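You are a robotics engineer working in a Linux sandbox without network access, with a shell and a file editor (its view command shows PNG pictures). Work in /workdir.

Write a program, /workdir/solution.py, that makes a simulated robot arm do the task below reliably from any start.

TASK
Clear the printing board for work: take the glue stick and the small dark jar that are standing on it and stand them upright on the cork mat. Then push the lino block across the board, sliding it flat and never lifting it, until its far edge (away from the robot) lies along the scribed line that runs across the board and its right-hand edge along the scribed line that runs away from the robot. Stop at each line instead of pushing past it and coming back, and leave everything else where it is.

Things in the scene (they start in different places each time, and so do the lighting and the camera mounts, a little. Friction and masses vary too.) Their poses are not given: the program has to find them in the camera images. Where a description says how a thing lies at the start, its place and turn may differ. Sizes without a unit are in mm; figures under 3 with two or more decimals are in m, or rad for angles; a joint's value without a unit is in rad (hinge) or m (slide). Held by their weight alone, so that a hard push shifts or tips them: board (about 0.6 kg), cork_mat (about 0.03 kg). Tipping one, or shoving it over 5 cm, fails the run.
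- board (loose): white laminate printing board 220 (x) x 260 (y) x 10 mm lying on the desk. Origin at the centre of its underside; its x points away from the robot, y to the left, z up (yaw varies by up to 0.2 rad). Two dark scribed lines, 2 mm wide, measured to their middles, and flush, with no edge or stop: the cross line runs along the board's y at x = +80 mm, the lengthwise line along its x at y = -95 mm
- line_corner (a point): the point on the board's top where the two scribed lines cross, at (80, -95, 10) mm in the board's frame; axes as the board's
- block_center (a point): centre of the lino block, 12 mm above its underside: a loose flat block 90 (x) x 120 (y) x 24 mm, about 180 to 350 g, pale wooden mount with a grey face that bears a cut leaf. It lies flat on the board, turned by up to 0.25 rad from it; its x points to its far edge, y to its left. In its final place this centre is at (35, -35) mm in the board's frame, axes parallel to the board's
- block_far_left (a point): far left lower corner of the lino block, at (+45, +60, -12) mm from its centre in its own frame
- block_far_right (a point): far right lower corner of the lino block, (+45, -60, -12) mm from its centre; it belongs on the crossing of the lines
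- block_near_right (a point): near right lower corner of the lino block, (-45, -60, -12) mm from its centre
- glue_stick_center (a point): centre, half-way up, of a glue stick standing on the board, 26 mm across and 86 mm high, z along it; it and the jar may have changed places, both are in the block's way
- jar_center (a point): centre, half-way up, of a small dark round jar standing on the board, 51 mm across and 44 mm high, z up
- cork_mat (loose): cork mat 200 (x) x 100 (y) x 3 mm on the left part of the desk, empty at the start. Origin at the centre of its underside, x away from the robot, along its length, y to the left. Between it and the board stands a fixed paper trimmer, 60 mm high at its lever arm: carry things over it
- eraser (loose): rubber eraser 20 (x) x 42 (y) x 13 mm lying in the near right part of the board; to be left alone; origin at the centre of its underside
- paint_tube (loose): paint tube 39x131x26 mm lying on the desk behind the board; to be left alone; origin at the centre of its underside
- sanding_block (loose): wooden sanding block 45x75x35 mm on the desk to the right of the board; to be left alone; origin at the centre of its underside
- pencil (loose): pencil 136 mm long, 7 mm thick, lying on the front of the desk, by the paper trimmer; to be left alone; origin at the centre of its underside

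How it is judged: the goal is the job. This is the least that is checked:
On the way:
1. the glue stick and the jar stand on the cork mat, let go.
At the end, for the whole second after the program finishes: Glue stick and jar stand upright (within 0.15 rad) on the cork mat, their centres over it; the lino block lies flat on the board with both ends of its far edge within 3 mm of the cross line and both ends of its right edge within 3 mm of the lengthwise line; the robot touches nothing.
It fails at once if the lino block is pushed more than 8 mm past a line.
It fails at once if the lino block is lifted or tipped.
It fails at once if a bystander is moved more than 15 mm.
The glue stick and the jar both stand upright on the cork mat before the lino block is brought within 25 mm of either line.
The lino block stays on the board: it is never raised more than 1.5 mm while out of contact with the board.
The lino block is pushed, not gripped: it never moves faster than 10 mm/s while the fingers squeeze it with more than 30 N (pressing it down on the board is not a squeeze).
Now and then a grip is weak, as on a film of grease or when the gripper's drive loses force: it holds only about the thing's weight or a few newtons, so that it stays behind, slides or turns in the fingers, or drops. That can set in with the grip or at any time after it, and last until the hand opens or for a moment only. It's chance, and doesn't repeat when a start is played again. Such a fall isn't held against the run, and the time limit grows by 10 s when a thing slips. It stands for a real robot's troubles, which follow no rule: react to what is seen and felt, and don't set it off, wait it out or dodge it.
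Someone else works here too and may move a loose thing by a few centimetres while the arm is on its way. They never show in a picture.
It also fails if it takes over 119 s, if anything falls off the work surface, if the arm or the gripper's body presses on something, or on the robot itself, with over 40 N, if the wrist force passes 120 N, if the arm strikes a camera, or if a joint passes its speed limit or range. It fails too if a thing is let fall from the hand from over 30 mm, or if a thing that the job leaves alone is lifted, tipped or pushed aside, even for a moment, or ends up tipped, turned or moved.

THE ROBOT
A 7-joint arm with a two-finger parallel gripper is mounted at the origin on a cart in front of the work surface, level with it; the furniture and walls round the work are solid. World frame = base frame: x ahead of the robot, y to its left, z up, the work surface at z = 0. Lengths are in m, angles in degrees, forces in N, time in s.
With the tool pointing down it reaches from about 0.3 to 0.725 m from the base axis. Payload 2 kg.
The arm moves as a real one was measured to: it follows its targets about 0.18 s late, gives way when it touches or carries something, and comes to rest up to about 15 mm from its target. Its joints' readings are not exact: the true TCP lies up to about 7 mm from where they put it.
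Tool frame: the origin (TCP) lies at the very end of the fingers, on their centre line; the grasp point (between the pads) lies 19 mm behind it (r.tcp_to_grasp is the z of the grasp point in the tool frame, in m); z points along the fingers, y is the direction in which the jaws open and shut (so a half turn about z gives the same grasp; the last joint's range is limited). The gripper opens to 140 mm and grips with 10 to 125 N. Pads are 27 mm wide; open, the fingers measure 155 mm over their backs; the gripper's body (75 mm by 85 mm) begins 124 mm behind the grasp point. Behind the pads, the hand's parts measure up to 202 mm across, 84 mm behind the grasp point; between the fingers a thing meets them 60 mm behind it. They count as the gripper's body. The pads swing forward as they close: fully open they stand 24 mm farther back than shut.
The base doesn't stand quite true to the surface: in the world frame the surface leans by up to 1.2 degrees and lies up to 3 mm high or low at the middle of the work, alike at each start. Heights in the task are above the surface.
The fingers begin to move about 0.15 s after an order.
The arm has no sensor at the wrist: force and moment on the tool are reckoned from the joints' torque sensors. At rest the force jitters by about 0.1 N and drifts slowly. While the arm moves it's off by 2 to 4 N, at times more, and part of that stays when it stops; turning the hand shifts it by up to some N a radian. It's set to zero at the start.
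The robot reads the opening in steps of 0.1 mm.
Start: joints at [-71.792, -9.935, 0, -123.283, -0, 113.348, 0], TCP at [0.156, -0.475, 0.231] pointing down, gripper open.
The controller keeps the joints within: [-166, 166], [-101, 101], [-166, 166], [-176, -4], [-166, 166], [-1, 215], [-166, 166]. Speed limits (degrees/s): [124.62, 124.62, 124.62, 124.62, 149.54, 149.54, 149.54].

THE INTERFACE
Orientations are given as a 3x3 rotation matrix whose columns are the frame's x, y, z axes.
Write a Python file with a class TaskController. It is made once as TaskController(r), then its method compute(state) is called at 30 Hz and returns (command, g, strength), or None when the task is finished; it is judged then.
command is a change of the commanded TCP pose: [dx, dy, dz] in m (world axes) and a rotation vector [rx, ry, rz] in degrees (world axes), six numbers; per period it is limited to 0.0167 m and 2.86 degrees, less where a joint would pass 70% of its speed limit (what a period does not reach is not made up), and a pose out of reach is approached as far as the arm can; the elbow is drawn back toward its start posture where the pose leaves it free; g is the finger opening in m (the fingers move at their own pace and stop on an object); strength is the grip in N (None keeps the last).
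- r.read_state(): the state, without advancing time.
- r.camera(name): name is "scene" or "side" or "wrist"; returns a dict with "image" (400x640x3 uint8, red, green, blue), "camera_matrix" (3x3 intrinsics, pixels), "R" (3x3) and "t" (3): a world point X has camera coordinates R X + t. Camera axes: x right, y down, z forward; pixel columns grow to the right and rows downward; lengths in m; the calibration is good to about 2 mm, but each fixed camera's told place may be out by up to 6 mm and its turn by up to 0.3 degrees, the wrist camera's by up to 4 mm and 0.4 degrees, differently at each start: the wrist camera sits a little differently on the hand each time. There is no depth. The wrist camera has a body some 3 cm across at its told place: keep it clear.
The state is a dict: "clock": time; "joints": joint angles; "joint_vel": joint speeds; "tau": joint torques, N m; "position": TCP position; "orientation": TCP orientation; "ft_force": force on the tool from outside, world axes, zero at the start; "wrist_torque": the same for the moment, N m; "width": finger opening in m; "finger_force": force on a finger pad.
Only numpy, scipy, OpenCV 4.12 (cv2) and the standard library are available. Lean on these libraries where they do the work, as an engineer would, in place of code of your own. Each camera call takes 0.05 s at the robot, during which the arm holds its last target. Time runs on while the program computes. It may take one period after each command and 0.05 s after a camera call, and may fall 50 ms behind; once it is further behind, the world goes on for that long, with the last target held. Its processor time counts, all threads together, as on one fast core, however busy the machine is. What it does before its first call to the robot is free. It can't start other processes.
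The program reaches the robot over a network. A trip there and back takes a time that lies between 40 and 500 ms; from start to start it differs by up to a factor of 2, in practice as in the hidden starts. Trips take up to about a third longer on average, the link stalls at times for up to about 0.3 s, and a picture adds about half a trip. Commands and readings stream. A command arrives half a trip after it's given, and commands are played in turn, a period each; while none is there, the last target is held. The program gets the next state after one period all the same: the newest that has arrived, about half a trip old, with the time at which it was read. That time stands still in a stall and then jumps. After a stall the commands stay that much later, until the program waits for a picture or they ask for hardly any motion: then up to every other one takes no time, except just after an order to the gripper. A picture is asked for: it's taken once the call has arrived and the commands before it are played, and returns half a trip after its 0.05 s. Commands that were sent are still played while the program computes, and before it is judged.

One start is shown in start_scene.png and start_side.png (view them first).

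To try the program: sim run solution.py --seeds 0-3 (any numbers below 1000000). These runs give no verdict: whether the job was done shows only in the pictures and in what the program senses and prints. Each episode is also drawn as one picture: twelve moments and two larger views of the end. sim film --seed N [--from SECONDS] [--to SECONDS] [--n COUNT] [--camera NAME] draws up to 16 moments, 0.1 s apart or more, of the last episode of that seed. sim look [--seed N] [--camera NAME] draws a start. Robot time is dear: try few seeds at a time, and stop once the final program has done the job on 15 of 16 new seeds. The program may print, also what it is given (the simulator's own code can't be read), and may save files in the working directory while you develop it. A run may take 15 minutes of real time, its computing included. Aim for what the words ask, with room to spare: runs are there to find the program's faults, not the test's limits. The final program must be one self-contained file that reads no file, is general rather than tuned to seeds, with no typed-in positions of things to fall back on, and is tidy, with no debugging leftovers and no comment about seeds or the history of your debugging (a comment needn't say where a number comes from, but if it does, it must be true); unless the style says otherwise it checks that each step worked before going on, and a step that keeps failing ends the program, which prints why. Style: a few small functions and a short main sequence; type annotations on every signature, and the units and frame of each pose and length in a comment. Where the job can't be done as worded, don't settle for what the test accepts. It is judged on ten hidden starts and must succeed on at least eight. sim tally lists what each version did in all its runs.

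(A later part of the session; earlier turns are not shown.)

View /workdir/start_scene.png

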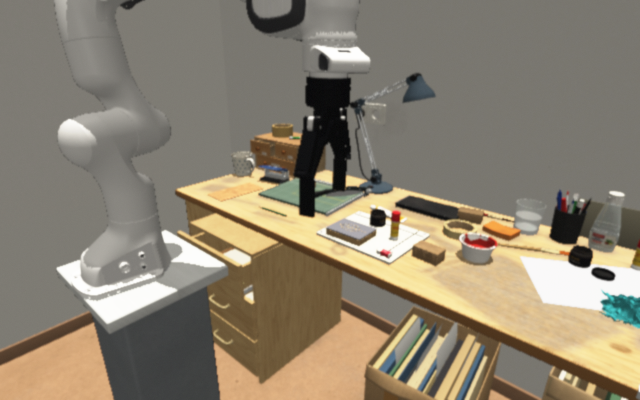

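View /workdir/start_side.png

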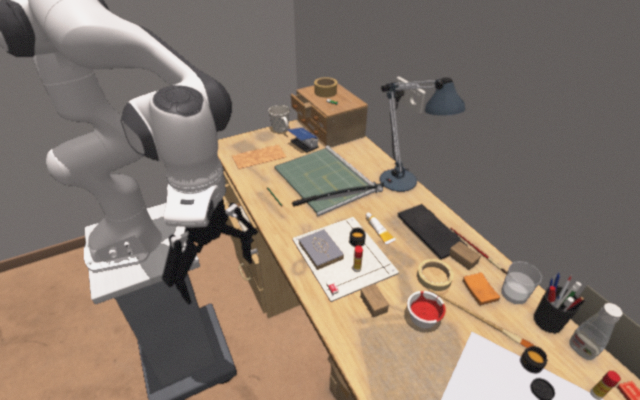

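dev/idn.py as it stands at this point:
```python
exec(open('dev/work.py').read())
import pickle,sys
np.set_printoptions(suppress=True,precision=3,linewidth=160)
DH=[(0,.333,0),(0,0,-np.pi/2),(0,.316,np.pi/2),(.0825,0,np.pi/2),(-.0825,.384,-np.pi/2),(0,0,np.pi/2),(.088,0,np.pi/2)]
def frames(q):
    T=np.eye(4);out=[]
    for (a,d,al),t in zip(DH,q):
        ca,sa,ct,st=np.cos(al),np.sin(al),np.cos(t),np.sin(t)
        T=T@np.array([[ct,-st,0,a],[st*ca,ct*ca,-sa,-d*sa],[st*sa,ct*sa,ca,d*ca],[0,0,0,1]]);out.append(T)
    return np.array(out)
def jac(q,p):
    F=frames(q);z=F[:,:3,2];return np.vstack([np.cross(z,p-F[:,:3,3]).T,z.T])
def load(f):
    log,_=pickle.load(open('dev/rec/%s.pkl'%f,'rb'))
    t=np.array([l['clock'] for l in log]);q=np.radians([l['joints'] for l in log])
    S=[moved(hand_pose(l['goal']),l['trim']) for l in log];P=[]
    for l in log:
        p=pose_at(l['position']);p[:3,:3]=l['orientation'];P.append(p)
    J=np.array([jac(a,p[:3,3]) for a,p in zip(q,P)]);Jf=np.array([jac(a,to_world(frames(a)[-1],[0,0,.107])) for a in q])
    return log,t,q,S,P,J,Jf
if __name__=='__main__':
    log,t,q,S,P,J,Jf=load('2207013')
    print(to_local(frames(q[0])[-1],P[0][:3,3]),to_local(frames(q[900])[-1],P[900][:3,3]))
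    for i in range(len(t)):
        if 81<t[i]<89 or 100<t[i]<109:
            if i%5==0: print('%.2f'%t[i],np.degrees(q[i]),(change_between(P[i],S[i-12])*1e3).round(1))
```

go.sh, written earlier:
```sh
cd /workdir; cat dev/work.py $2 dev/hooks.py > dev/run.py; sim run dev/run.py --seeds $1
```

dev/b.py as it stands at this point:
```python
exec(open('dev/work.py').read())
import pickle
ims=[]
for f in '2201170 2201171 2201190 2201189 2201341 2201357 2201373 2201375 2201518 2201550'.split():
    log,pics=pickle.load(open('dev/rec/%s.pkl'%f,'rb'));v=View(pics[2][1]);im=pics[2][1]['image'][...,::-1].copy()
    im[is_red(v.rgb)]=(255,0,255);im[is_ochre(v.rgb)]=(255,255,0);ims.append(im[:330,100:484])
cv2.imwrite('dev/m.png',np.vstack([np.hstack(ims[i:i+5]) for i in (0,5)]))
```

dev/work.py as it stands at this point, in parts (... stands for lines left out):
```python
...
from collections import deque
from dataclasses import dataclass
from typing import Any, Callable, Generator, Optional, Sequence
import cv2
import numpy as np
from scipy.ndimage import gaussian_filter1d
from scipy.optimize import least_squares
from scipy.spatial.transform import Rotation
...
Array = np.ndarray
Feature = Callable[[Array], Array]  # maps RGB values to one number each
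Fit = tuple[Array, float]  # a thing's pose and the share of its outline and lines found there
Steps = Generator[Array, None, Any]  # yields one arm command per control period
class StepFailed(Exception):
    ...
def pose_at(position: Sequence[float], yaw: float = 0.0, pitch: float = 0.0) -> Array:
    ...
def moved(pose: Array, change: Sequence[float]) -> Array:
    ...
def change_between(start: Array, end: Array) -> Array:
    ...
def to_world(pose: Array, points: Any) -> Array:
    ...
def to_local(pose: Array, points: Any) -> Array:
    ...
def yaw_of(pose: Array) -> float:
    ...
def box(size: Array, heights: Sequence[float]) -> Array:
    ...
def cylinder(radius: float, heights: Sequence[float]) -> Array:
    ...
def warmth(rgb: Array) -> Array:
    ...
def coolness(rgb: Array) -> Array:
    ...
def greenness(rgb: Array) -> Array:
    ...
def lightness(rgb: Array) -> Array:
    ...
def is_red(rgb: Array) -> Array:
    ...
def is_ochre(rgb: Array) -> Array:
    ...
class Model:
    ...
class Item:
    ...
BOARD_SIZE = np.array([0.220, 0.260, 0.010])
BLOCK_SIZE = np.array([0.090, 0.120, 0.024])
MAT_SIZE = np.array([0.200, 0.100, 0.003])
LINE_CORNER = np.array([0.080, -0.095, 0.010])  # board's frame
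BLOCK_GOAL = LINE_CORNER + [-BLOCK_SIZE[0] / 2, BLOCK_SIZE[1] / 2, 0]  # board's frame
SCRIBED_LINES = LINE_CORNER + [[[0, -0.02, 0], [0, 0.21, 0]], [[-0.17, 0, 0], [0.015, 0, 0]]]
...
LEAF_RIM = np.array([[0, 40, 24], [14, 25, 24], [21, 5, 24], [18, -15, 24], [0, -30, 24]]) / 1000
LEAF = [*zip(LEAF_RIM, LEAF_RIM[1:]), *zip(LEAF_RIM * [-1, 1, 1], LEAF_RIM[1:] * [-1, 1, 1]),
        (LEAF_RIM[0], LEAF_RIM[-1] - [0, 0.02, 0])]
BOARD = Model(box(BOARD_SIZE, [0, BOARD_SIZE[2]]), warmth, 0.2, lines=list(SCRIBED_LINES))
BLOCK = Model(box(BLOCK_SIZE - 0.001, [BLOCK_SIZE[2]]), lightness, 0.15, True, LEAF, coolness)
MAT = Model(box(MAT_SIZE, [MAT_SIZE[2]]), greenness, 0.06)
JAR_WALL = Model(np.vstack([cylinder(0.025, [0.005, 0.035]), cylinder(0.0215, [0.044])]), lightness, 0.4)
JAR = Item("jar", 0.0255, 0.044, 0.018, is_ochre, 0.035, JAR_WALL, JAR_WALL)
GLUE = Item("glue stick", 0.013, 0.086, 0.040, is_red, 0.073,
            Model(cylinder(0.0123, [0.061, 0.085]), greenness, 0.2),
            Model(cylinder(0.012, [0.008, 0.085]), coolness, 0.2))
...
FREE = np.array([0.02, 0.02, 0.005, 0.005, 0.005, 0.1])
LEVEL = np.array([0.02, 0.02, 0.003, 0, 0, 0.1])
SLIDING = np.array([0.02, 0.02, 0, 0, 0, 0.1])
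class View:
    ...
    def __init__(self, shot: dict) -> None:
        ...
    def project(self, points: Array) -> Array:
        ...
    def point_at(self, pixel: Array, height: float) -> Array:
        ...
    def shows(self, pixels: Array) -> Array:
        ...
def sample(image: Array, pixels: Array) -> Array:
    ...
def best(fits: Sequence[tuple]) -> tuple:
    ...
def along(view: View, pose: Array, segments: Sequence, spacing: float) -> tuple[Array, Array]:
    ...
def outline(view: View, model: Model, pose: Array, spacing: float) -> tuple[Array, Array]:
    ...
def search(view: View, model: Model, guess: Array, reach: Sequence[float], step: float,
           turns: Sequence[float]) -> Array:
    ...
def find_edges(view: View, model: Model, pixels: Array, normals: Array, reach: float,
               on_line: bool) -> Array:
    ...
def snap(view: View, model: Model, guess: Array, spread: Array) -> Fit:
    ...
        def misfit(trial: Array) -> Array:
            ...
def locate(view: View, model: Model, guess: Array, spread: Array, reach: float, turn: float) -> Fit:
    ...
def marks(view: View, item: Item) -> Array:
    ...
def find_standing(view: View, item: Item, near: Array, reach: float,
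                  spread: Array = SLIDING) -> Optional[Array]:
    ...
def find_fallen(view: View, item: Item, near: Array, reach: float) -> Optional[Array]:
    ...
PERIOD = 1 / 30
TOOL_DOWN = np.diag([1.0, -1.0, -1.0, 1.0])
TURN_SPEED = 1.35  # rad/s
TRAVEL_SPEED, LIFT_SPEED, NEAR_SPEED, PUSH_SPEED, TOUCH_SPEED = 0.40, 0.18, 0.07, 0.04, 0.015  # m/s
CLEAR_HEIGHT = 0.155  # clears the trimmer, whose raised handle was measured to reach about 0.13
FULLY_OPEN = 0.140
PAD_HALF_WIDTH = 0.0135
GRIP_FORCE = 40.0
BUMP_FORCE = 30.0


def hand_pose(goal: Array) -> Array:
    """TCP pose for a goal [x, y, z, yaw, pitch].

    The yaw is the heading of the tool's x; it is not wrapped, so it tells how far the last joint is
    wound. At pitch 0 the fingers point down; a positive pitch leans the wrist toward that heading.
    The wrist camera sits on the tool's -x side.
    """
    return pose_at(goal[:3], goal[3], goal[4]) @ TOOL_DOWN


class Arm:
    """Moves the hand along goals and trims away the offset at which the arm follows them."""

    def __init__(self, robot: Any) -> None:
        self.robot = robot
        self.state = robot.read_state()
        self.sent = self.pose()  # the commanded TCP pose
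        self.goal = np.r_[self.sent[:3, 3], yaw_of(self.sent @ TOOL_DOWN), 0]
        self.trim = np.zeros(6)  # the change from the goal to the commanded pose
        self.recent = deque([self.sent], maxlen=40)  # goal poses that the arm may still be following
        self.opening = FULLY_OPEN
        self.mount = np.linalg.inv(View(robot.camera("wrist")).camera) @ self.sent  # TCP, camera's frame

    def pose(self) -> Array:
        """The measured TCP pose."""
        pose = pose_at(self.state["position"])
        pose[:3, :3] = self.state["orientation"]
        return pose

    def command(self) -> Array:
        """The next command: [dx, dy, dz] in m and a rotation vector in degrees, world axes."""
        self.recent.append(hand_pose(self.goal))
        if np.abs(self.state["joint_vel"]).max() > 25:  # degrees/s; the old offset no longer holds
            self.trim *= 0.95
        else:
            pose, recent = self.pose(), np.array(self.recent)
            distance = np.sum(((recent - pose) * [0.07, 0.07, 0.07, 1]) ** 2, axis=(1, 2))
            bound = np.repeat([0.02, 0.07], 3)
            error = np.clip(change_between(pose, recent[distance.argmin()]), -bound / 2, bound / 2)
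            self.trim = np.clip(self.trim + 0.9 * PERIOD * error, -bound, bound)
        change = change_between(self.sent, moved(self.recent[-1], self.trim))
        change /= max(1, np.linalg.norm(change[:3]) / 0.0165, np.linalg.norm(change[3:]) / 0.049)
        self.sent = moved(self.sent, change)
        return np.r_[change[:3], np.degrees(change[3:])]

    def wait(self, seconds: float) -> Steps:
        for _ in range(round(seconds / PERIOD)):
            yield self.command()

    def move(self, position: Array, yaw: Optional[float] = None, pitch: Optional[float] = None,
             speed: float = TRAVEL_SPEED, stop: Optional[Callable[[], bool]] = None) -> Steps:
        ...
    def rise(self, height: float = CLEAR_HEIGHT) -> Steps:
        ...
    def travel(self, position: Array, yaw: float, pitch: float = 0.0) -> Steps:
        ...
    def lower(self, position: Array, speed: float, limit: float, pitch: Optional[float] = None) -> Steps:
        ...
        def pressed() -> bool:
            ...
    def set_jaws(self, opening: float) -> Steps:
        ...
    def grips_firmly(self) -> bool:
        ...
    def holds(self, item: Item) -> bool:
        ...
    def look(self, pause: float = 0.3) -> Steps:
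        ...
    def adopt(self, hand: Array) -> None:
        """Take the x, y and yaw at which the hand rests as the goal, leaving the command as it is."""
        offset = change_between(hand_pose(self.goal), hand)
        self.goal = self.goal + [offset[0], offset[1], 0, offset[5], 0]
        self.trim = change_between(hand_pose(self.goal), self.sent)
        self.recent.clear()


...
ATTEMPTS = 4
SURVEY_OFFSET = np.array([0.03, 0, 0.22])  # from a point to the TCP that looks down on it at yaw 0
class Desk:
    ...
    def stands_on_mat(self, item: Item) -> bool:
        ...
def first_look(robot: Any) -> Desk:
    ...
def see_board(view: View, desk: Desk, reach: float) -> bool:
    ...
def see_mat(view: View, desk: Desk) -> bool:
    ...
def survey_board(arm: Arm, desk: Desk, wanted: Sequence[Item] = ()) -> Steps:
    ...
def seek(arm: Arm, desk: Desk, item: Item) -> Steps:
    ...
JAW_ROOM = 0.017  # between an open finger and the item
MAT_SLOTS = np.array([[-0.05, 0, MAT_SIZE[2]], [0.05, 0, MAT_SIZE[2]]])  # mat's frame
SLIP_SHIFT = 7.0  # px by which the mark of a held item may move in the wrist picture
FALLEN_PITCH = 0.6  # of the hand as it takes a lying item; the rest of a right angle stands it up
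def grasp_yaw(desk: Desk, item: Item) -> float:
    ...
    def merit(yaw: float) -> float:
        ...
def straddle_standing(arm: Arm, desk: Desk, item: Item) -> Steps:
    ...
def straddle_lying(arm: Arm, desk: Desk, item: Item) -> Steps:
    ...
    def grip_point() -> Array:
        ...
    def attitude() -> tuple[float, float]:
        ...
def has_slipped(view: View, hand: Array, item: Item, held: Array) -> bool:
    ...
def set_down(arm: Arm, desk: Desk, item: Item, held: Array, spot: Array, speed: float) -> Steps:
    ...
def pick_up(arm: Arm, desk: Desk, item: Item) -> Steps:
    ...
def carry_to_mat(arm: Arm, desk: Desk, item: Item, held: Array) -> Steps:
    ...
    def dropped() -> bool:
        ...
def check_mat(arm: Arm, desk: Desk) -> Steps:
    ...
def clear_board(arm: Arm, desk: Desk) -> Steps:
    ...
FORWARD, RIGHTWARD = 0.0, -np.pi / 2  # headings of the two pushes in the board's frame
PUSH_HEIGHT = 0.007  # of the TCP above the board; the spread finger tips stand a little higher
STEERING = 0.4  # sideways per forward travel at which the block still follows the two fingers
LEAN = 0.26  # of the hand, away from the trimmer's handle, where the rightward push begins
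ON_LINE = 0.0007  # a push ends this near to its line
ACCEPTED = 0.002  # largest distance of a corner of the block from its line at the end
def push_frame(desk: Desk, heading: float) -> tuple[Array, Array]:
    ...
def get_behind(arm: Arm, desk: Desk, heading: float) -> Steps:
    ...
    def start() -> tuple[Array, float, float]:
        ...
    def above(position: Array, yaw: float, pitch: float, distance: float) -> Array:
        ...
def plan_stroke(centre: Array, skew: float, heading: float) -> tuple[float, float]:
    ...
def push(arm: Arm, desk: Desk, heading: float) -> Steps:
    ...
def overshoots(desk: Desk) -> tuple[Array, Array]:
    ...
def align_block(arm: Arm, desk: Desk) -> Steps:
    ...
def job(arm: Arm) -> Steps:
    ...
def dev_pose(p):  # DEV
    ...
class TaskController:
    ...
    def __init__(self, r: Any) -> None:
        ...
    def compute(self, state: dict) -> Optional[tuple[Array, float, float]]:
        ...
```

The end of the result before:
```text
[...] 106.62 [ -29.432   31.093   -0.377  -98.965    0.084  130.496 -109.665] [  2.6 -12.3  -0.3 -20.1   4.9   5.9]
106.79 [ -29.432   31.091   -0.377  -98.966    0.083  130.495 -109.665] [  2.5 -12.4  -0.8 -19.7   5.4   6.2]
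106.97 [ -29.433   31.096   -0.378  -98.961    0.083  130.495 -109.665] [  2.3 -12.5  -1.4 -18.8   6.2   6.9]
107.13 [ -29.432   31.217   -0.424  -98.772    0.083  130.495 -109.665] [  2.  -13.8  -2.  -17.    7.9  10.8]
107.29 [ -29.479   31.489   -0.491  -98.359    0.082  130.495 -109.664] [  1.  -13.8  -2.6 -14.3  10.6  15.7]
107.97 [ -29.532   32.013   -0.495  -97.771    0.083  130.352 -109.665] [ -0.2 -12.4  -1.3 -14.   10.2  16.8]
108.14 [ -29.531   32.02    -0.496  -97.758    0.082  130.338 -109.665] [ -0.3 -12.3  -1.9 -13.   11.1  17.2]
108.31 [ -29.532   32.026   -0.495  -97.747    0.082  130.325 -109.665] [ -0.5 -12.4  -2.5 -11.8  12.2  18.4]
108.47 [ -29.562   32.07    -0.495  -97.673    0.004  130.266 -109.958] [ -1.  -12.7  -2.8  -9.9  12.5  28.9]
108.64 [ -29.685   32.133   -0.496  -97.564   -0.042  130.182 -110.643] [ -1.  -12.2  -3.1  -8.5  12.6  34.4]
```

```bash
cd /workdir; cat > dev/idr.py <<'E'

def _cmd(self):
    change = change_between(self.sent, moved(hand_pose(self.goal), self.trim))
    self.sent = moved(self.sent, change)
    return np.r_[change[:3], np.degrees(change[3:])]
Arm.command=_cmd
def job(arm):
    rng=np.random.default_rng(0)
    for c,yaw in (([.56,-.3,.19],.5),([.45,-.33,.19],-1.5)):
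        c=np.array(c)
        yield from arm.move(c,yaw,speed=.25); yield from arm.wait(1)
        for k in range(14):
            d=rng.uniform(-1,1,5)*[.035,.035,.025,.06*(k%3==0),.04*(k%4==3)]
            yield from arm.move(c+d[:3],yaw+d[3],d[4],speed=.03); yield from arm.wait(.7)
E
bash dev/go.sh 1 dev/idr.py
```

```text
seed 1: ran (76.16 s)
  peaks (forces smoothed over 0.04 s; joint_speed as a share of its limit): {'wrist_N': 1.56, 'joint_speed': 0.48}
  printed:
    rec /workdir/dev/rec/2210635.pkl 74.575
seed 1 drawn, picture: /workdir/pics/film_16_1.png
1 run
```

```bash
cd /workdir; cat > dev/fit.py <<'E'
import sys;sys.path.insert(0,'dev')
from idn import *
log,t,q,S,P,J,Jf=load('2210635')
N=len(t);tt=np.arange(N)/30+t[1]-1/30
print('timing',np.percentile(t-tt,[0,5,50,95,100]))
q0=np.radians([-71.792,-9.935,0,-123.283,0,113.348,0])
def tcp(q): 
    F=frames(q)[-1].copy();F[:3,3]=to_world(F,[0,0,.351]);return F
OFF=np.linalg.inv(tcp(q[0]))@P[0]
def ik(lam):
    qd=q[0].copy();out=[]
    for s in S:
        for it in range(2):
            T=tcp(qd)@OFF;j=jac(qd,T[:3,3]);jp=np.linalg.pinv(j)
            qd=qd+jp@change_between(T,s)+(it==0)*(np.eye(7)-jp@j)@(q0-qd)*lam/30
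        out.append(qd)
    return np.array(out)
qm=np.array([np.interp(tt,t[1:],q[1:,k]) for k in range(7)]).T
if __name__=='__main__':
  for lam in (.1,.3,1,2):
    qd=ik(lam);print(lam,np.degrees((qd[:-15]-qm[15:]).std(0)))
  qd=ik(1)
  for i in range(90,1200,30):print(i,np.degrees(qm[i+15]).round(2),np.degrees(qd[i]-qm[i+15]).round(2))
  print(OFF)
E
python3 dev/fit.py
```

```text
timing [-0.1   -0.017 -0.     0.     0.   ]
0.1 [3.957 1.542 4.696 1.733 2.785 1.15  1.65 ]
0.3 [3.961 1.564 4.671 1.734 2.848 1.155 1.685]
1 [3.937 1.574 4.608 1.735 2.867 1.157 1.695]
2 [3.924 1.574 4.582 1.735 2.868 1.157 1.693]
90 [-38.34  14.49  11.49 -99.71  -3.23 114.39 -53.11] [-11.07   1.84  12.37   1.63  -3.87  -1.47   0.82]
120 [-35.31  16.4    7.55 -98.51  -3.23 114.39 -53.21] [-14.11   2.34  16.09   1.67  -4.87  -0.5    2.95]
150 [-33.4   18.04   5.1  -97.32  -2.69 114.84 -53.21] [-15.94   2.33  18.3    1.39  -6.05  -0.35   4.28]
180 [-31.42  18.03   4.22 -95.61  -2.41 114.08 -53.21] [-17.17   2.28  19.79   1.64  -6.38  -1.66   3.98]
210 [-29.4   18.04   3.75 -92.61  -2.28 111.1  -53.21] [-17.8    2.43  20.84   1.75  -6.59  -1.73   3.52]
240 [-28.77  18.06   2.63 -92.38  -2.03 110.91 -53.21] [-18.46   2.58  21.67   1.92  -6.81  -1.72   3.17]
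270 [-29.16  19.63   0.64 -89.39  -1.66 109.51 -55.46] [-19.12   2.72  22.66   2.16  -7.43  -1.81   3.03]
300 [-29.7   20.38   0.37 -88.08  -1.5  108.93 -56.34] [-18.82   2.59  22.49   2.04  -7.63  -1.76   3.1 ]
330 [-29.41  19.85   0.37 -89.44  -1.22 108.93 -56.34] [-19.86  -0.63  23.04  -2.64  -6.68   0.77   3.71]
360 [-28.61  15.05   0.45 -97.08  -0.95 111.56 -56.34] [-21.58  -0.86  23.86  -2.81  -5.13   1.34   4.43]
390 [ -27.87   10.97    0.63 -103.54   -0.83  113.96  -55.22] [-22.68  -0.96  24.21  -2.55  -3.49   1.39   3.75]
420 [ -27.87   10.87    0.55 -103.73   -0.82  114.07  -55.21] [-22.85  -0.62  24.06  -1.95  -3.59   1.07   3.22]
450 [ -29.24   10.87   -0.49 -103.56   -0.82  114.07  -56.34] [-22.8    0.95  24.13   0.53  -4.22  -0.19   1.37]
480 [ -30.47   10.98   -0.85 -102.8    -0.82  114.07  -58.4 ] [-22.43   1.97  23.97   1.63  -4.67  -1.05   1.6 ]
510 [ -30.4    10.99   -0.23 -102.66   -0.82  114.07  -58.4 ] [-21.92   1.56  23.83   1.32  -4.59  -1.29   2.63]
540 [ -28.75   10.99    0.75 -102.1    -0.82  113.42  -57.29] [-21.93   0.69  23.86   0.57  -4.4   -1.32   4.1 ]
570 [ -26.95   10.52    1.31 -101.88   -0.82  112.72  -54.93] [-22.22   0.62  24.15   0.47  -4.3   -1.3    4.04]
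600 [ -26.95   10.53    1.3  -101.88   -0.82  112.71  -54.92] [-22.16   1.29  23.99   0.84  -4.58  -1.05   3.86]
630 [ -26.98   13.6     0.38 -100.09   -0.82  113.25  -54.92] [-22.23   2.36  24.37   1.54  -6.36  -0.29   2.95]
660 [-27.75  17.44   0.05 -97.39  -0.82 114.33 -56.27] [-21.48   2.62  24.16   1.63  -8.03  -0.41   3.38]
690 [-27.79  17.61   0.04 -97.09  -0.82 114.33 -56.33] [-21.62   2.19  24.26   1.17  -7.92  -0.48   3.41]
720 [-28.26  15.43  -0.03 -96.97  -0.82 113.   -56.33] [-22.54  -0.11  24.57  -1.49  -5.61  -0.41   2.61]
750 [-28.5   13.67  -0.06 -97.61  -0.78 111.89 -56.33] [-22.78  -0.56  24.45  -1.96  -4.43  -0.07   2.14]
780 [-28.51  14.27  -0.06 -97.61  -0.77 111.89 -56.33] [-21.89   1.85  24.18   0.77  -6.    -0.27   3.05]
810 [-28.51  15.85  -0.06 -96.33  -0.78 111.89 -56.33] [-21.32   2.35  24.04   1.47  -7.06  -0.49   3.64]
840 [-28.51  19.07  -0.06 -91.79  -0.78 111.38 -55.53] [-19.62   2.85  23.49   2.36  -8.28  -1.92   6.09]
870 [-28.51  20.06  -0.06 -90.25  -0.78 110.79 -55.04] [-19.1    2.59  23.17   1.96  -8.42  -1.74   6.17]
900 [-28.5   19.74  -0.06 -89.48  -0.78 109.57 -55.54] [-19.9    1.23  23.6    0.62  -7.87  -1.54   3.31]
930 [-28.59  18.71  -0.06 -90.58  -0.78 109.57 -55.86] [-21.13  -0.59  23.82  -2.52  -6.39   0.36   2.61]
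960 [-29.63  12.9   -0.06 -99.1    0.26 112.21 -57.35] [-22.79  -1.08  24.13  -2.89  -3.8    1.55   1.25]
990 [ -29.81   11.63   -0.06 -100.98    0.44  112.95  -57.61] [-22.87  -0.85  23.99  -2.4   -3.31   1.38   0.95]
1020 [ -29.81   13.44   -0.06 -101.26    0.44  114.64  -57.67] [-21.91   1.59  23.8    0.45  -6.27   0.32   2.41]
1050 [ -29.81   15.74   -0.06 -100.18    0.44  115.52  -57.71] [-21.33   2.3   23.76   1.37  -8.35  -0.31   3.41]
1080 [-29.81  15.83  -0.06 -98.51   0.44 114.89 -57.71] [-21.05   2.59  23.97   1.94  -8.46  -1.6    3.81]
1110 [-29.48  16.84   0.03 -93.07   0.44 110.46 -57.71] [-20.18   2.73  23.85   2.14  -8.67  -1.71   4.66]
1140 [-29.42  17.24   0.03 -92.06   0.44 109.81 -57.72] [-19.88   2.48  23.62   1.93  -8.63  -1.67   4.74]
1170 [ -28.55   11.48   -4.62 -101.49    0.44  112.09   -3.11] [-20.53  -1.99  22.12  -3.38  -3.55   1.81   3.76]
[[ 1.  0.  0.  0.]
 [-0.  1. -0. -0.]
 [-0.  0.  1. -0.]
 [ 0.  0.  0.  1.]]
```

```bash
cd /workdir; sed -i 's/(np.eye(7)-jp@j)@(q0-qd)\*lam/(np.eye(7)-jp@j)[:,2]*(0-qd[2])*lam/' dev/fit.py; python3 dev/fit.py | head -24; cat > dev/fit2.py <<'E'
import sys;sys.path.insert(0,'dev')
from fit import *
QD={l:ik(l) for l in (.3,.6,1.,2.)}
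Jm=np.array([jac(a,tcp(a)[:3,3]) for a in qm]);Jfm=np.array([jac(a,to_world(frames(a)[-1],[0,0,.107])) for a in qm])
A=np.einsum('nki,nkj->nij',Jfm[:,:3],Jfm[:,:3]);Bm=np.einsum('nki,nkj->nij',Jfm[:,3:],Jfm[:,3:])
def sim(X,qd):
    E=np.exp(X);Kq=E[:,:7];f=E[:,7:14];b=E[:,14:21];kx=E[:,21];kr=E[:,22];dl=E[:,23];bx=E[:,24]
    x=np.tile(qm[0],(len(X),1));out=[];v=x*0
    for i in range(N):
        K=Kq[:,:,None]*np.eye(7)+kx[:,None,None]*A[i]+kr[:,None,None]*Bm[i]
        s=np.clip(i-dl*30,0,N-2);k=s.astype(int);u=qd[k]+(qd[k+1]-qd[k])*(s-k)[:,None]
        M=b[:,:,None]*np.eye(7)+bx[:,None,None]*A[i]+K/30
        r=np.einsum('nij,nj->ni',K,u-x)
        for it in range(3):
            for j in range(7):
                g=r[:,j]-(M[:,j]*v).sum(1)+M[:,j,j]*v[:,j]
                v[:,j]=np.sign(g)*np.maximum(abs(g)-f[:,j],0)/M[:,j,j]
        x=x+v/30;out.append(x)
    return np.array(out)
w=((np.arange(N)>130)&~((np.arange(N)>1120)&(np.arange(N)<1290)))*1.
x0=np.log([40,30,50,25,35,25,10, .5,1,.5,1,.5,.3,.3, 4,6,5,5,3,2,1, 400,15,.3,37])
def res(X,qd):
    e=sim(X,qd)-qm[:,None];c=np.einsum('nij,nkj->nki',Jm,e)*[1e3,1e3,1e3,200,200,200]
    r=(np.concatenate([c,e*100],2)*w[:,None,None])[::4].transpose(1,0,2).reshape(len(X),-1)
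    return np.c_[r,(X-x0)*2,(X[:,21]-x0[21])*50]
import multiprocessing as mp
def run(l):
    qd=QD[l]
    def jf(x):
        R=res(np.vstack([x,x+np.eye(25)*.01]),qd);return (R[1:]-R[0]).T/.01
    r=least_squares(lambda x:res(x[None],qd)[0],x0,jf,max_nfev=15)
    e=np.einsum('nij,nj->ni',Jm,sim(r.x[None],qd)[:,0]-qm)[w>0]
    print(l,r.cost,np.exp(r.x),(e*1e3).std(0),flush=True);np.save('dev/par%g.npy'%l,np.exp(r.x))
with mp.Pool(4) as p:p.map(run,list(QD))
E
time OMP_NUM_THREADS=1 python3 dev/fit2.py
```

```text
timing [-0.1   -0.017 -0.     0.     0.   ]
0.1 [5.032 1.295 5.474 1.717 1.07  1.085 1.229]
0.3 [1.903 1.246 2.053 1.713 0.694 1.071 1.26 ]
1 [0.877 1.218 0.962 1.711 0.827 1.065 1.352]
2 [1.762 1.214 1.935 1.71  0.944 1.063 1.405]
90 [-38.34  14.49  11.49 -99.71  -3.23 114.39 -53.11] [ 2.67  0.74 -3.12  1.56  0.85 -1.18 -2.19]
120 [-35.31  16.4    7.55 -98.51  -3.23 114.39 -53.21] [ 2.58  1.01 -2.98  1.57  1.73 -0.1  -1.19]
150 [-33.4   18.04   5.1  -97.32  -2.69 114.84 -53.21] [ 2.16  0.9  -2.57  1.27  1.79  0.12 -0.58]
180 [-31.42  18.03   4.22 -95.61  -2.41 114.08 -53.21] [ 1.78  0.78 -2.27  1.51  1.73 -1.18 -1.01]
210 [-29.4   18.04   3.75 -92.61  -2.28 111.1  -53.21] [ 1.52  0.86 -2.03  1.63  1.69 -1.23 -1.49]
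240 [-28.77  18.06   2.63 -92.38  -2.03 110.91 -53.21] [ 1.27  1.04 -1.73  1.8   1.71 -1.23 -1.98]
270 [-29.16  19.63   0.64 -89.39  -1.66 109.51 -55.46] [ 0.11  1.22 -0.73  2.03  1.69 -1.3  -2.33]
300 [-29.7   20.38   0.37 -88.08  -1.5  108.93 -56.34] [-0.03  1.12 -0.58  1.9   1.59 -1.25 -2.26]
330 [-29.41  19.85   0.37 -89.44  -1.22 108.93 -56.34] [ 0.14 -1.99 -0.32 -2.74  1.3   1.17 -1.18]
360 [-28.61  15.05   0.45 -97.08  -0.95 111.56 -56.34] [ 0.13 -2.   -0.14 -2.88  1.08  1.58  0.38]
390 [ -27.87   10.97    0.63 -103.54   -0.83  113.96  -55.22] [ 0.21 -1.83 -0.16 -2.58  1.07  1.51  0.66]
420 [ -27.87   10.87    0.55 -103.73   -0.82  114.07  -55.21] [ 0.12 -1.5  -0.44 -1.99  1.09  1.2   0.05]
450 [ -29.24   10.87   -0.49 -103.56   -0.82  114.07  -56.34] [-0.27  0.03 -0.25  0.49  1.09 -0.03 -2.17]
480 [ -30.47   10.98   -0.85 -102.8    -0.82  114.07  -58.4 ] [-0.49  1.02 -0.03  1.58  1.02 -0.85 -2.14]
510 [ -30.4    10.99   -0.23 -102.66   -0.82  114.07  -58.4 ] [-0.18  0.59  0.1   1.27  0.85 -1.1  -0.96]
540 [ -28.75   10.99    0.75 -102.1    -0.82  113.42  -57.29] [ 0.   -0.29  0.03  0.52  0.66 -1.14  0.73]
570 [ -26.95   10.52    1.31 -101.88   -0.82  112.72  -54.93] [ 0.17 -0.38 -0.11  0.43  0.59 -1.12  0.77]
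600 [ -26.95   10.53    1.3  -101.88   -0.82  112.71  -54.92] [ 0.49  0.25 -0.67  0.79  0.69 -0.86  0.36]
630 [ -26.98   13.6     0.38 -100.09   -0.82  113.25  -54.92] [-0.17  1.05 -0.34  1.45  0.81  0.05 -1.66]
timing [-0.1   -0.017 -0.     0.     0.   ]
0.6 1630.1274020871724 [214.124  47.883 121.289  24.095  21.428  24.704   5.523   1.86    1.419   1.006   1.173   0.619   0.42    0.398   3.662  10.014   2.939   5.576   1.614
   1.539   0.636 402.132  13.881   0.417  16.655] [0.526 0.514 0.514 1.369 1.401 1.404]
2.0 1942.1241984958729 [ 10.219  42.844  11.451  25.225  17.362  23.939   4.284   0.547   1.366   0.52    1.17    0.683   0.445   0.442  10.991   7.11    8.107   5.069   0.722
   0.881   1.151 400.799  18.232   0.45    4.992] [0.408 0.626 0.53  2.921 1.492 2.34 ]
0.3 8248.879819620206 [ 627.82    46.709 1405.89    21.471   12.148   25.304    1.362    3.352    1.406    4.545    1.1      0.218    0.34     0.087    3.657   10.431    4.03
    5.982    0.851    3.307    0.59   401.471    3.192    0.366   51.808] [0.796 0.973 0.624 3.462 1.536 2.503]
1.0 1506.9656810079887 [ 20.658  46.863  28.829  24.864  27.03   24.873   3.423   0.74    1.417   0.602   1.185   0.757   0.428   0.346   4.877   8.592  12.733   5.543   1.661
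   1.081   1.111 401.835  14.166   0.433   8.129] [0.411 0.344 0.493 1.737 1.179 1.654]

real	0m24.918s
user	1m9.341s
sys	0m0.390s
```

```bash
cd /workdir; python3 - <<'E'
s=open('dev/fit2.py').read()
s=s.replace("for l in (.3,.6,1.,2.)","for l in (.7,.8,.9,1.)").replace("(X[:,21]-x0[21])*50]","(X[:,21]-x0[21])*50,(X[:,[0,2]]-x0[[0,2]])*50]")
open('dev/fit2.py','w').write(s)
s=open('dev/work.py').read()
def rep(a,b):
    global s
    assert s.count(a)==1,(s.count(a),a)
    s=s.replace(a,b)
rep('''BUMP_FORCE = 30.0
''','''BUMP_FORCE = 30.0

# Links of the arm (a, d, alpha; modified Denavit-Hartenberg) and the TCP's distance from the last.
LINKS = np.array([[0, 0.333, 0], [0, 0, -np.pi / 2], [0, 0.316, np.pi / 2], [0.0825, 0, np.pi / 2],
                  [-0.0825, 0.384, -np.pi / 2], [0, 0, np.pi / 2], [0.088, 0, np.pi / 2]])
FLANGE_LENGTH, TOOL_LENGTH = 0.107, 0.351
# How the arm follows its command, fitted to a log of slow moves in free air.
JOINT_FRICTION = np.array([0.9, 1.4, 0.7, 1.18, 0.7, 0.43, 0.37])  # N m
JOINT_STIFFNESS = np.diag([40, 47, 50, 25, 25, 25, 4.5])  # N m/rad
FLANGE_STIFFNESS = np.diag([400, 400, 400, 14, 14, 14])  # N/m and N m/rad


def jacobians(joints: Array) -> tuple[Array, Array]:
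    """Jacobians (6x7, world axes) of the flange and of the TCP at joint angles."""
    frame, origins, axes = np.eye(4), [], []
    for (a, d, alpha), angle in zip(LINKS, joints):
        frame = frame @ moved(np.eye(4), [a, 0, 0, alpha, 0, 0]) @ moved(np.eye(4), [0, 0, d, 0, 0, angle])
        origins.append(frame[:3, 3])
        axes.append(frame[:3, 2])
    return tuple(np.c_[np.cross(axes, to_world(frame, [0, 0, length]) - origins), axes].T
                 for length in (FLANGE_LENGTH, TOOL_LENGTH))
''')
a=s.index('    def command(self)');b=s.index('    def wait(self')
s=s[:a]+'''    def update_trim(self) -> None:
        """Add up the error between the hand and the nearest recent goal, while it moves slowly."""
        if np.abs(self.state["joint_vel"]).max() > 25:  # degrees/s
            self.trim *= 0.95
            return
        pose, recent = self.pose(), np.array(self.recent)
        distance = np.sum(((recent - pose) * [0.07, 0.07, 0.07, 1]) ** 2, axis=(1, 2))
        bound = np.repeat([0.02, 0.07], 3)
        error = np.clip(change_between(pose, recent[distance.argmin()]), -bound / 4, bound / 4)
        self.trim = np.clip(self.trim + TRIM_RATE * PERIOD * error, -bound, bound)

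    def friction_lead(self, step: Array) -> Array:
        """By how much the command must lead for the joints to break free and follow a step."""
        flange, tool = jacobians(np.radians(self.state["joints"]))
        self.sliding = np.clip(self.sliding + np.linalg.pinv(tool) @ step / REVERSAL, -1, 1)
        stiffness = JOINT_STIFFNESS + flange.T @ FLANGE_STIFFNESS @ flange
        return LEAD_SHARE * tool @ np.linalg.solve(stiffness, JOINT_FRICTION * self.sliding)

    def command(self) -> Array:
        """The next command: [dx, dy, dz] in m and a rotation vector in degrees, world axes."""
        self.recent.append(hand_pose(self.goal))
        self.update_trim()
        previous, self.wanted = self.wanted, moved(self.recent[-1], self.trim)
        lead = self.friction_lead(change_between(previous, self.wanted))
        change = change_between(self.sent, moved(self.wanted, lead))
        change /= max(1, np.linalg.norm(change[:3]) / 0.0165, np.linalg.norm(change[3:]) / 0.049)
        self.sent = moved(self.sent, change)
        return np.r_[change[:3], np.degrees(change[3:])]

'''+s[b:]
rep('''        self.trim = np.zeros(6)  # the change from the goal to the commanded pose
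''','''        self.trim = np.zeros(6)  # the change from the goal to the wanted pose
        self.wanted = self.sent  # what would be commanded if the joints had no friction
        self.sliding = np.zeros(7)  # the way each joint was last asked to turn, -1 to 1
''')
rep("self.trim = change_between(hand_pose(self.goal), self.sent)","self.trim = change_between(hand_pose(self.goal), self.wanted)")
rep('''N/m and N m/rad
''','''N/m and N m/rad
LEAD_SHARE = 0.9  # of the friction that is made up for; more than all of it would make the arm hunt
REVERSAL = 0.001  # rad of a joint's turning over which its friction is taken to build up
TRIM_RATE = 0.7  # 1/s
''')
open('dev/work.py','w').write(s)
E
OMP_NUM_THREADS=1 python3 dev/fit2.py
cat > dev/osim.py <<'E'
import sys,io,contextlib;sys.path.insert(0,'dev')
import idn as W
from idn import *
import multiprocessing as mp
PAR=np.load('dev/par0.8.npy')
def tcp(q):
    F=frames(q)[-1].copy();F[:3,3]=to_world(F,[0,0,.351]);return F
class Rob:
    def __init__(s,rng,desk,truth):
        q=np.radians([-30,10,0,-120,0,130,-30.]);s.q=q;s.qd=q.copy();s.v=np.zeros(7);s.T=tcp(q);s.n=int(rng.uniform(.1,.25)*30)
        s.cmds=[s.qd]*(s.n+6);s.hist=[(q,s.v)]*(s.n+1);s.f=PAR[7:14]*rng.uniform(.9,1.1,7);s.load=rng.uniform(.6,2);s.t=0;s.b=truth;s.desk=desk;s.head=None;s.F=np.zeros(3)
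    def read_state(s):
        q,v=s.hist[-s.n-1];T=tcp(q);return dict(clock=s.t,joints=np.degrees(q),joint_vel=np.degrees(v),position=T[:3,3],orientation=T[:3,:3],ft_force=np.zeros(3))
    def camera(s,n):
        return dict(image=np.zeros((2,2,3)),camera_matrix=np.eye(3),R=tcp(s.q)[:3,:3].T,t=-tcp(s.q)[:3,:3].T@tcp(s.q)[:3,3])
    def step(s,c):
        s.t+=1/30;s.T=moved(s.T,np.r_[c[:3],np.radians(c[3:])])
        T=tcp(s.qd);j=jac(s.qd,T[:3,3]);jp=np.linalg.pinv(j);s.qd=s.qd+jp@change_between(T,s.T)-(np.eye(7)-jp@j)[:,2]*s.qd[2]*.8/30
        s.cmds.append(s.qd);u=s.cmds[-s.n-6];T0=tcp(s.q)
        Jf=jac(s.q,to_world(frames(s.q)[-1],[0,0,.107]));A=Jf[:3].T@Jf[:3];K=np.diag(PAR[:7])+PAR[21]*A+PAR[22]*Jf[3:].T@Jf[3:]
        M=np.diag(PAR[14:21])+PAR[24]*A+K/30;r=K@(u-s.q)+jac(s.q,T0[:3,3])[:3].T@s.F;v=s.v.copy()
        for it in range(3):
            for j in range(7):
                g=r[j]-M[j]@v+M[j,j]*v[j];v[j]=np.sign(g)*max(abs(g)-s.f[j],0)/M[j,j]
        s.v=v;s.q=s.q+v/30;s.hist.append((s.q,v));T=tcp(s.q);s.F=np.zeros(3)
        if s.head is not None and T[2,3]<.04:
            fr=s.desk.board@pose_at(BLOCK_GOAL,s.head);fl=pose_at(BLOCK_GOAL,s.head);c=to_local(fl,s.b[:3,3]);h=to_local(fr,T[:3,3]);h0=to_local(fr,T0[:3,3])
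            pen=h[0]+.0135+(.045 if s.head==0 else .06)-c[0]
            if pen>-.0003: s.F=-fr[:3,0]*s.load*min(1,1+pen/.0003)
            if pen>0:
                yaw=(yaw_of(T@TOOL_DOWN)-yaw_of(fr))%(2*np.pi)-np.pi;y0=yaw_of(s.b);dy=np.clip(yaw-y0,-12*pen,12*pen)
                c=c+[pen,np.clip(h[1]-h0[1]+dy*.05,-.7*pen,.7*pen),0];s.b=pose_at(to_world(fl,c),y0+dy);s.over=max(getattr(s,'over',-1),*np.concatenate(overshoots(Desk(0,0,s.b,0))))
def run(a):
    seed,kw=a
    for k,v in kw.items(): setattr(W,k,v)
    rng=np.random.default_rng(seed);b=pose_at([rng.uniform(-.06,-.045),rng.uniform(.04,.062),.01],rng.uniform(-.25,.25))
    desk=Desk(pose_at([rng.uniform(.5,.585),rng.uniform(-.4,-.33),.005],rng.uniform(-.2,.2)),None,b,{});r=Rob(rng,desk,b);arm=Arm(r);n=[0]
    def cam(name,c0=r.camera):
        for i in range(r.n+2): r.step(np.zeros(6))
        c=c0(name)
        for i in range(2*r.n+4): r.step(np.zeros(6))
        return c
    r.camera=cam
    def see(view,d,reach): d.block=moved(r.b,[*rng.normal(0,.0002,2),0,0,0,rng.normal(0,.001)]);return True
    W.see_board=see
    if not hasattr(W,'p0'): W.p0=W.push
    def push(a,d,h): r.head=h;n[0]+=1;yield from W.p0(a,d,h)
    W.push=push;out=io.StringIO()
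    with contextlib.redirect_stdout(out):
        try:
            for c in W.align_block(arm,desk): r.step(c);arm.state=r.read_state()
        except StepFailed: pass
    desk.block=r.b;e=np.concatenate(overshoots(desk))*1e3
    return e,r.t,n[0],r.over*1e3,out.getvalue()
if __name__=='__main__':
  with mp.Pool(4) as p:
    for kw in eval(sys.argv[1]):
        kw=dict(dict(LEAD_SHARE=LEAD_SHARE,REVERSAL=REVERSAL,TRIM_RATE=TRIM_RATE),**kw)
        R=p.map(run,[(s,kw) for s in range(int(sys.argv[2]))]);m=np.array([abs(r[0]).max() for r in R])
        print(kw,'max err',np.percentile(m,[50,90,100]).round(1),'t',np.percentile([r[1] for r in R],[50,100]).round(0),'extra',sum(r[2]>2 for r in R),'over',np.percentile([r[3] for r in R],[50,90,100]).round(1),flush=True)
    if len(sys.argv)>3:
        for i in np.argsort(-m)[:3]: print(R[i][4])
E
time OMP_NUM_THREADS=1 python3 dev/osim.py "[dict(LEAD_SHARE=0),{},dict(LEAD_SHARE=1),dict(REVERSAL=.003),dict(REVERSAL=.0004),dict(TRIM_RATE=.35),{}]" 24 v
```

```text
timing [-0.1   -0.017 -0.     0.     0.   ]
0.7 1486.6119044626344 [ 40.895  44.355  50.55   22.062  26.97   23.866   4.568   0.736   1.336   0.693   1.099   0.719   0.4     0.346   1.619   8.116   3.527   4.485   1.233
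   1.183   0.913 387.77   12.59    0.433  13.891] [0.474 0.364 0.482 1.16  1.341 1.279]
1.0 1576.7658353613806 [ 38.744  59.874  47.297  30.175  30.186  27.915   3.916   1.042   1.694   0.799   1.386   0.821   0.466   0.348  10.263  13.227  24.969   8.341   1.608
   1.396   1.39  438.284  13.679   0.41    8.122] [0.489 0.465 0.573 1.603 1.282 1.66 ]
0.9 1495.3744945326919 [ 39.651  56.876  48.47   28.108  29.767  26.753   2.185   0.979   1.609   0.77    1.309   0.809   0.447   0.305   7.56   12.81   19.274   7.589   0.825
   1.633   1.114 424.731  13.635   0.407  13.994] [0.488 0.414 0.557 1.403 1.288 2.065]
0.8 1442.6548905177115 [ 40.354  51.979  49.547  24.62   26.068  25.583   2.036   0.915   1.495   0.756   1.199   0.7     0.417   0.271   2.923  10.207  10.276   5.683   1.674
   1.295   0.837 404.682  11.974   0.426  11.6  ] [0.491 0.372 0.507 1.309 1.277 1.954]
{'LEAD_SHARE': 0, 'REVERSAL': 0.001, 'TRIM_RATE': 0.7} max err [1.3 2.8 3. ] t [55. 60.] extra 14 over [5.3 6.2 6.6]
{'LEAD_SHARE': 0.9, 'REVERSAL': 0.001, 'TRIM_RATE': 0.7} max err [1.5 2.7 3.1] t [47. 57.] extra 12 over [2.8 4.  4.9]
{'LEAD_SHARE': 1, 'REVERSAL': 0.001, 'TRIM_RATE': 0.7} max err [1.5 2.4 3.1] t [41. 57.] extra 8 over [2.7 3.8 5. ]
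{'LEAD_SHARE': 0.9, 'REVERSAL': 0.003, 'TRIM_RATE': 0.7} max err [1.2 3.1 6. ] t [41. 64.] extra 8 over [2.8 4.  6. ]
{'LEAD_SHARE': 0.9, 'REVERSAL': 0.0004, 'TRIM_RATE': 0.7} max err [1.3 2.6 3.5] t [41. 58.] extra 7 over [2.5 4.1 4.3]
{'LEAD_SHARE': 0.9, 'REVERSAL': 0.001, 'TRIM_RATE': 0.35} max err [1.2 2.  2.8] t [41. 61.] extra 7 over [2.7 3.8 4.5]
{'LEAD_SHARE': 0.9, 'REVERSAL': 0.001, 'TRIM_RATE': 0.7} max err [1.5 2.7 3.1] t [47. 57.] extra 12 over [2.8 4.  4.9]
errors [-91.075 -71.456] [-73.019 -87.733] 0
  push t=7.7 left 80.7 side 79.7 skew 9.35 dist 35.2 fingers [-160.917   78.701    7.042] q7 152 [0. 0. 0.]
  push t=10.0 left 73.7 side 74.4 skew 4.48 dist 13.3 fingers [-132.      79.742    6.4  ] q7 152 [0. 0. 0.]
  push t=12.0 left 58.9 side 71.3 skew -0.19 dist 13.6 fingers [-117.444   81.127    5.827] q7 153 [0. 0. 0.]
  push t=14.7 left 14.9 side 54.4 skew 0.06 dist 13.8 fingers [-73.734  63.336   6.2  ] q7 154 [0. 0. 0.]
  push t=16.5 left 5.1 side 50.0 skew -0.03 dist 13.5 fingers [-63.595  59.661   6.988] q7 154 [0. 0. 0.]
  push t=18.2 left 0.7 side 48.6 skew 0.08 dist 13.5 fingers [-59.22   57.877   6.604] q7 154 [0. 0. 0.]
  push t=19.7 left -0.3 side 48.1 skew -0.06 dist 13.6 fingers [-58.299  57.3     6.829] q7 154 [0. 0. 0.]
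errors [1.527 1.161] [-47.236 -46.961] 22.000000000000252
  push t=31.6 left 47.3 side 1.6 skew -0.21 dist 22.3 fingers [-129.594    2.445    5.971] q7 -122 [0. 0. 0.]
  push t=34.2 left 16.5 side 1.3 skew -0.05 dist 13.8 fingers [-90.302   0.021   7.97 ] q7 -114 [0. 0. 0.]
  push t=36.0 left 7.0 side -1.4 skew 0.13 dist 14.4 fingers [-81.434  -3.529   6.906] q7 -113 [0. 0. 0.]
  push t=37.7 left 0.7 side -0.7 skew -0.32 dist 13.9 fingers [-74.671  -2.227   7.083] q7 -113 [0. 0. 0.]
  push t=39.3 left -2.8 side -1.0 skew 0.14 dist 13.8 fingers [-71.015  -1.79    7.39 ] q7 -113 [0. 0. 0.]
errors [-1.255 -0.906] [3.224 2.962] 41.53333333333354
  push t=51.1 left 0.9 side -3.0 skew 0.12 dist 26.2 fingers [-72.159  -5.009   7.326] q7 147 [0. 0. 0.]
  push t=53.0 left 0.5 side -2.9 skew -0.01 dist 13.8 fingers [-59.302  -1.311   7.009] q7 148 [0. 0. 0.]
errors [-0.722 -0.732] [2.921 2.929] 55.26666666666609

errors [-84.849 -95.711] [-101.04   -92.893] 0
  push t=7.4 left 90.3 side 96.7 skew -5.17 dist 30.5 fingers [-165.715   96.311    6.729] q7 151 [0. 0. 0.]
  push t=9.4 left 82.4 side 98.7 skew 0.10 dist 13.7 fingers [-141.115   97.714    6.379] q7 152 [0. 0. 0.]
  push t=12.3 left 26.7 side 76.2 skew -0.08 dist 13.6 fingers [-85.238  74.86    6.086] q7 153 [0. 0. 0.]
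  push t=14.2 left 6.4 side 67.6 skew 0.07 dist 13.6 fingers [-64.969  66.638   6.317] q7 153 [0. 0. 0.]
  push t=15.7 left 2.4 side 65.7 skew -0.12 dist 13.3 fingers [-60.688  64.917   6.835] q7 153 [0. 0. 0.]
  push t=17.1 left -0.6 side 64.9 skew -0.02 dist 13.8 fingers [-58.225  63.763   6.732] q7 153 [0. 0. 0.]
errors [1.955 1.337] [-64.529 -64.065] 19.133333333333443
  push t=28.3 left 64.2 side 1.0 skew -0.15 dist 26.3 fingers [-150.508    2.953    5.972] q7 -120 [0. 0. 0.]
  push t=31.1 left 19.6 side 1.2 skew -0.31 dist 13.5 fingers [-93.035   0.801   7.265] q7 -113 [0. 0. 0.]
  push t=32.8 left 7.0 side -2.2 skew -0.49 dist 13.6 fingers [-80.614  -1.989   6.891] q7 -114 [0. 0. 0.]
  push t=34.3 left 1.7 side -0.9 skew 0.18 dist 13.9 fingers [-75.678  -0.955   6.986] q7 -115 [0. 0. 0.]
  push t=35.7 left -2.3 side -1.0 skew -0.21 dist 13.6 fingers [-71.377  -0.306   7.223] q7 -115 [0. 0. 0.]
errors [-0.652 -1.173] [1.914 2.306] 37.766666666667085
  push t=47.0 left 1.5 side -1.9 skew -0.26 dist 24.9 fingers [-71.361  -1.631   7.252] q7 145 [0. 0. 0.]
  push t=48.6 left 1.5 side -2.4 skew -0.21 dist 14.1 fingers [-60.601  -3.787   7.187] q7 146 [0. 0. 0.]
  push t=50.0 left 1.1 side -1.8 skew -0.13 dist 13.9 fingers [-59.997  -2.225   6.914] q7 147 [0. 0. 0.]
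  push t=51.4 left -0.0 side -2.1 skew 0.53 dist 13.9 fingers [-58.898  -5.26    6.694] q7 147 [0. 0. 0.]
errors [-0.512  0.701] [2.668 1.758] 53.43333333333286

errors [-83.386 -82.467] [-92.432 -93.121] 0
  push t=7.4 left 83.1 side 92.7 skew 0.40 dist 25.9 fingers [-153.952   92.893    6.729] q7 144 [0. 0. 0.]
  push t=10.4 left 37.4 side 73.1 skew -0.25 dist 13.6 fingers [-96.082  71.353   5.964] q7 145 [0. 0. 0.]
  push t=12.5 left 10.3 side 61.2 skew -0.06 dist 13.6 fingers [-68.872  59.012   6.035] q7 146 [0. 0. 0.]
  push t=14.0 left 2.3 side 58.4 skew 0.03 dist 13.6 fingers [-60.923  56.609   7.141] q7 146 [0. 0. 0.]
  push t=15.4 left 0.4 side 57.2 skew 0.04 dist 13.3 fingers [-58.685  55.094   6.422] q7 146 [0. 0. 0.]
errors [1.237 0.908] [-56.285 -56.038] 17.50000000000003
  push t=26.7 left 56.6 side 0.9 skew -0.09 dist 26.3 fingers [-142.948    2.503    7.549] q7 -126 [0. 0. 0.]
  push t=29.3 left 17.3 side 0.9 skew -0.21 dist 13.6 fingers [-90.963   0.302   7.185] q7 -119 [0. 0. 0.]
  push t=31.0 left 7.0 side -1.8 skew -0.73 dist 13.6 fingers [-80.536  -2.996   6.47 ] q7 -120 [0. 0. 0.]
  push t=32.5 left 3.2 side -0.6 skew 0.52 dist 13.8 fingers [-77.053  -1.644   6.746] q7 -121 [0. 0. 0.]
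  push t=33.9 left -2.7 side -1.7 skew -0.21 dist 13.9 fingers [-71.271  -1.743   7.049] q7 -121 [0. 0. 0.]
errors [-1.457 -1.591] [2.931 3.031] 35.96666666666719
  push t=45.2 left 1.3 side -2.6 skew -0.18 dist 24.8 fingers [-71.132  -2.033   7.294] q7 139 [0. 0. 0.]
  push t=46.8 left 1.5 side -2.5 skew -0.17 dist 14.9 fingers [-61.353  -3.731   7.034] q7 140 [0. 0. 0.]
  push t=48.2 left 1.3 side -2.8 skew -0.13 dist 13.8 fingers [-60.107  -2.276   6.783] q7 141 [0. 0. 0.]
  push t=49.6 left 0.9 side -3.1 skew 0.04 dist 13.6 fingers [-59.552  -4.896   6.771] q7 141 [0. 0. 0.]
  push t=50.9 left 0.4 side -2.9 skew 0.32 dist 13.7 fingers [-59.027  -4.832   7.261] q7 141 [0. 0. 0.]
errors [-0.636 -0.394] [3.122 2.94 ] 52.99999999999955


real	2m10.819s
user	7m47.671s
sys	0m0.485s
```

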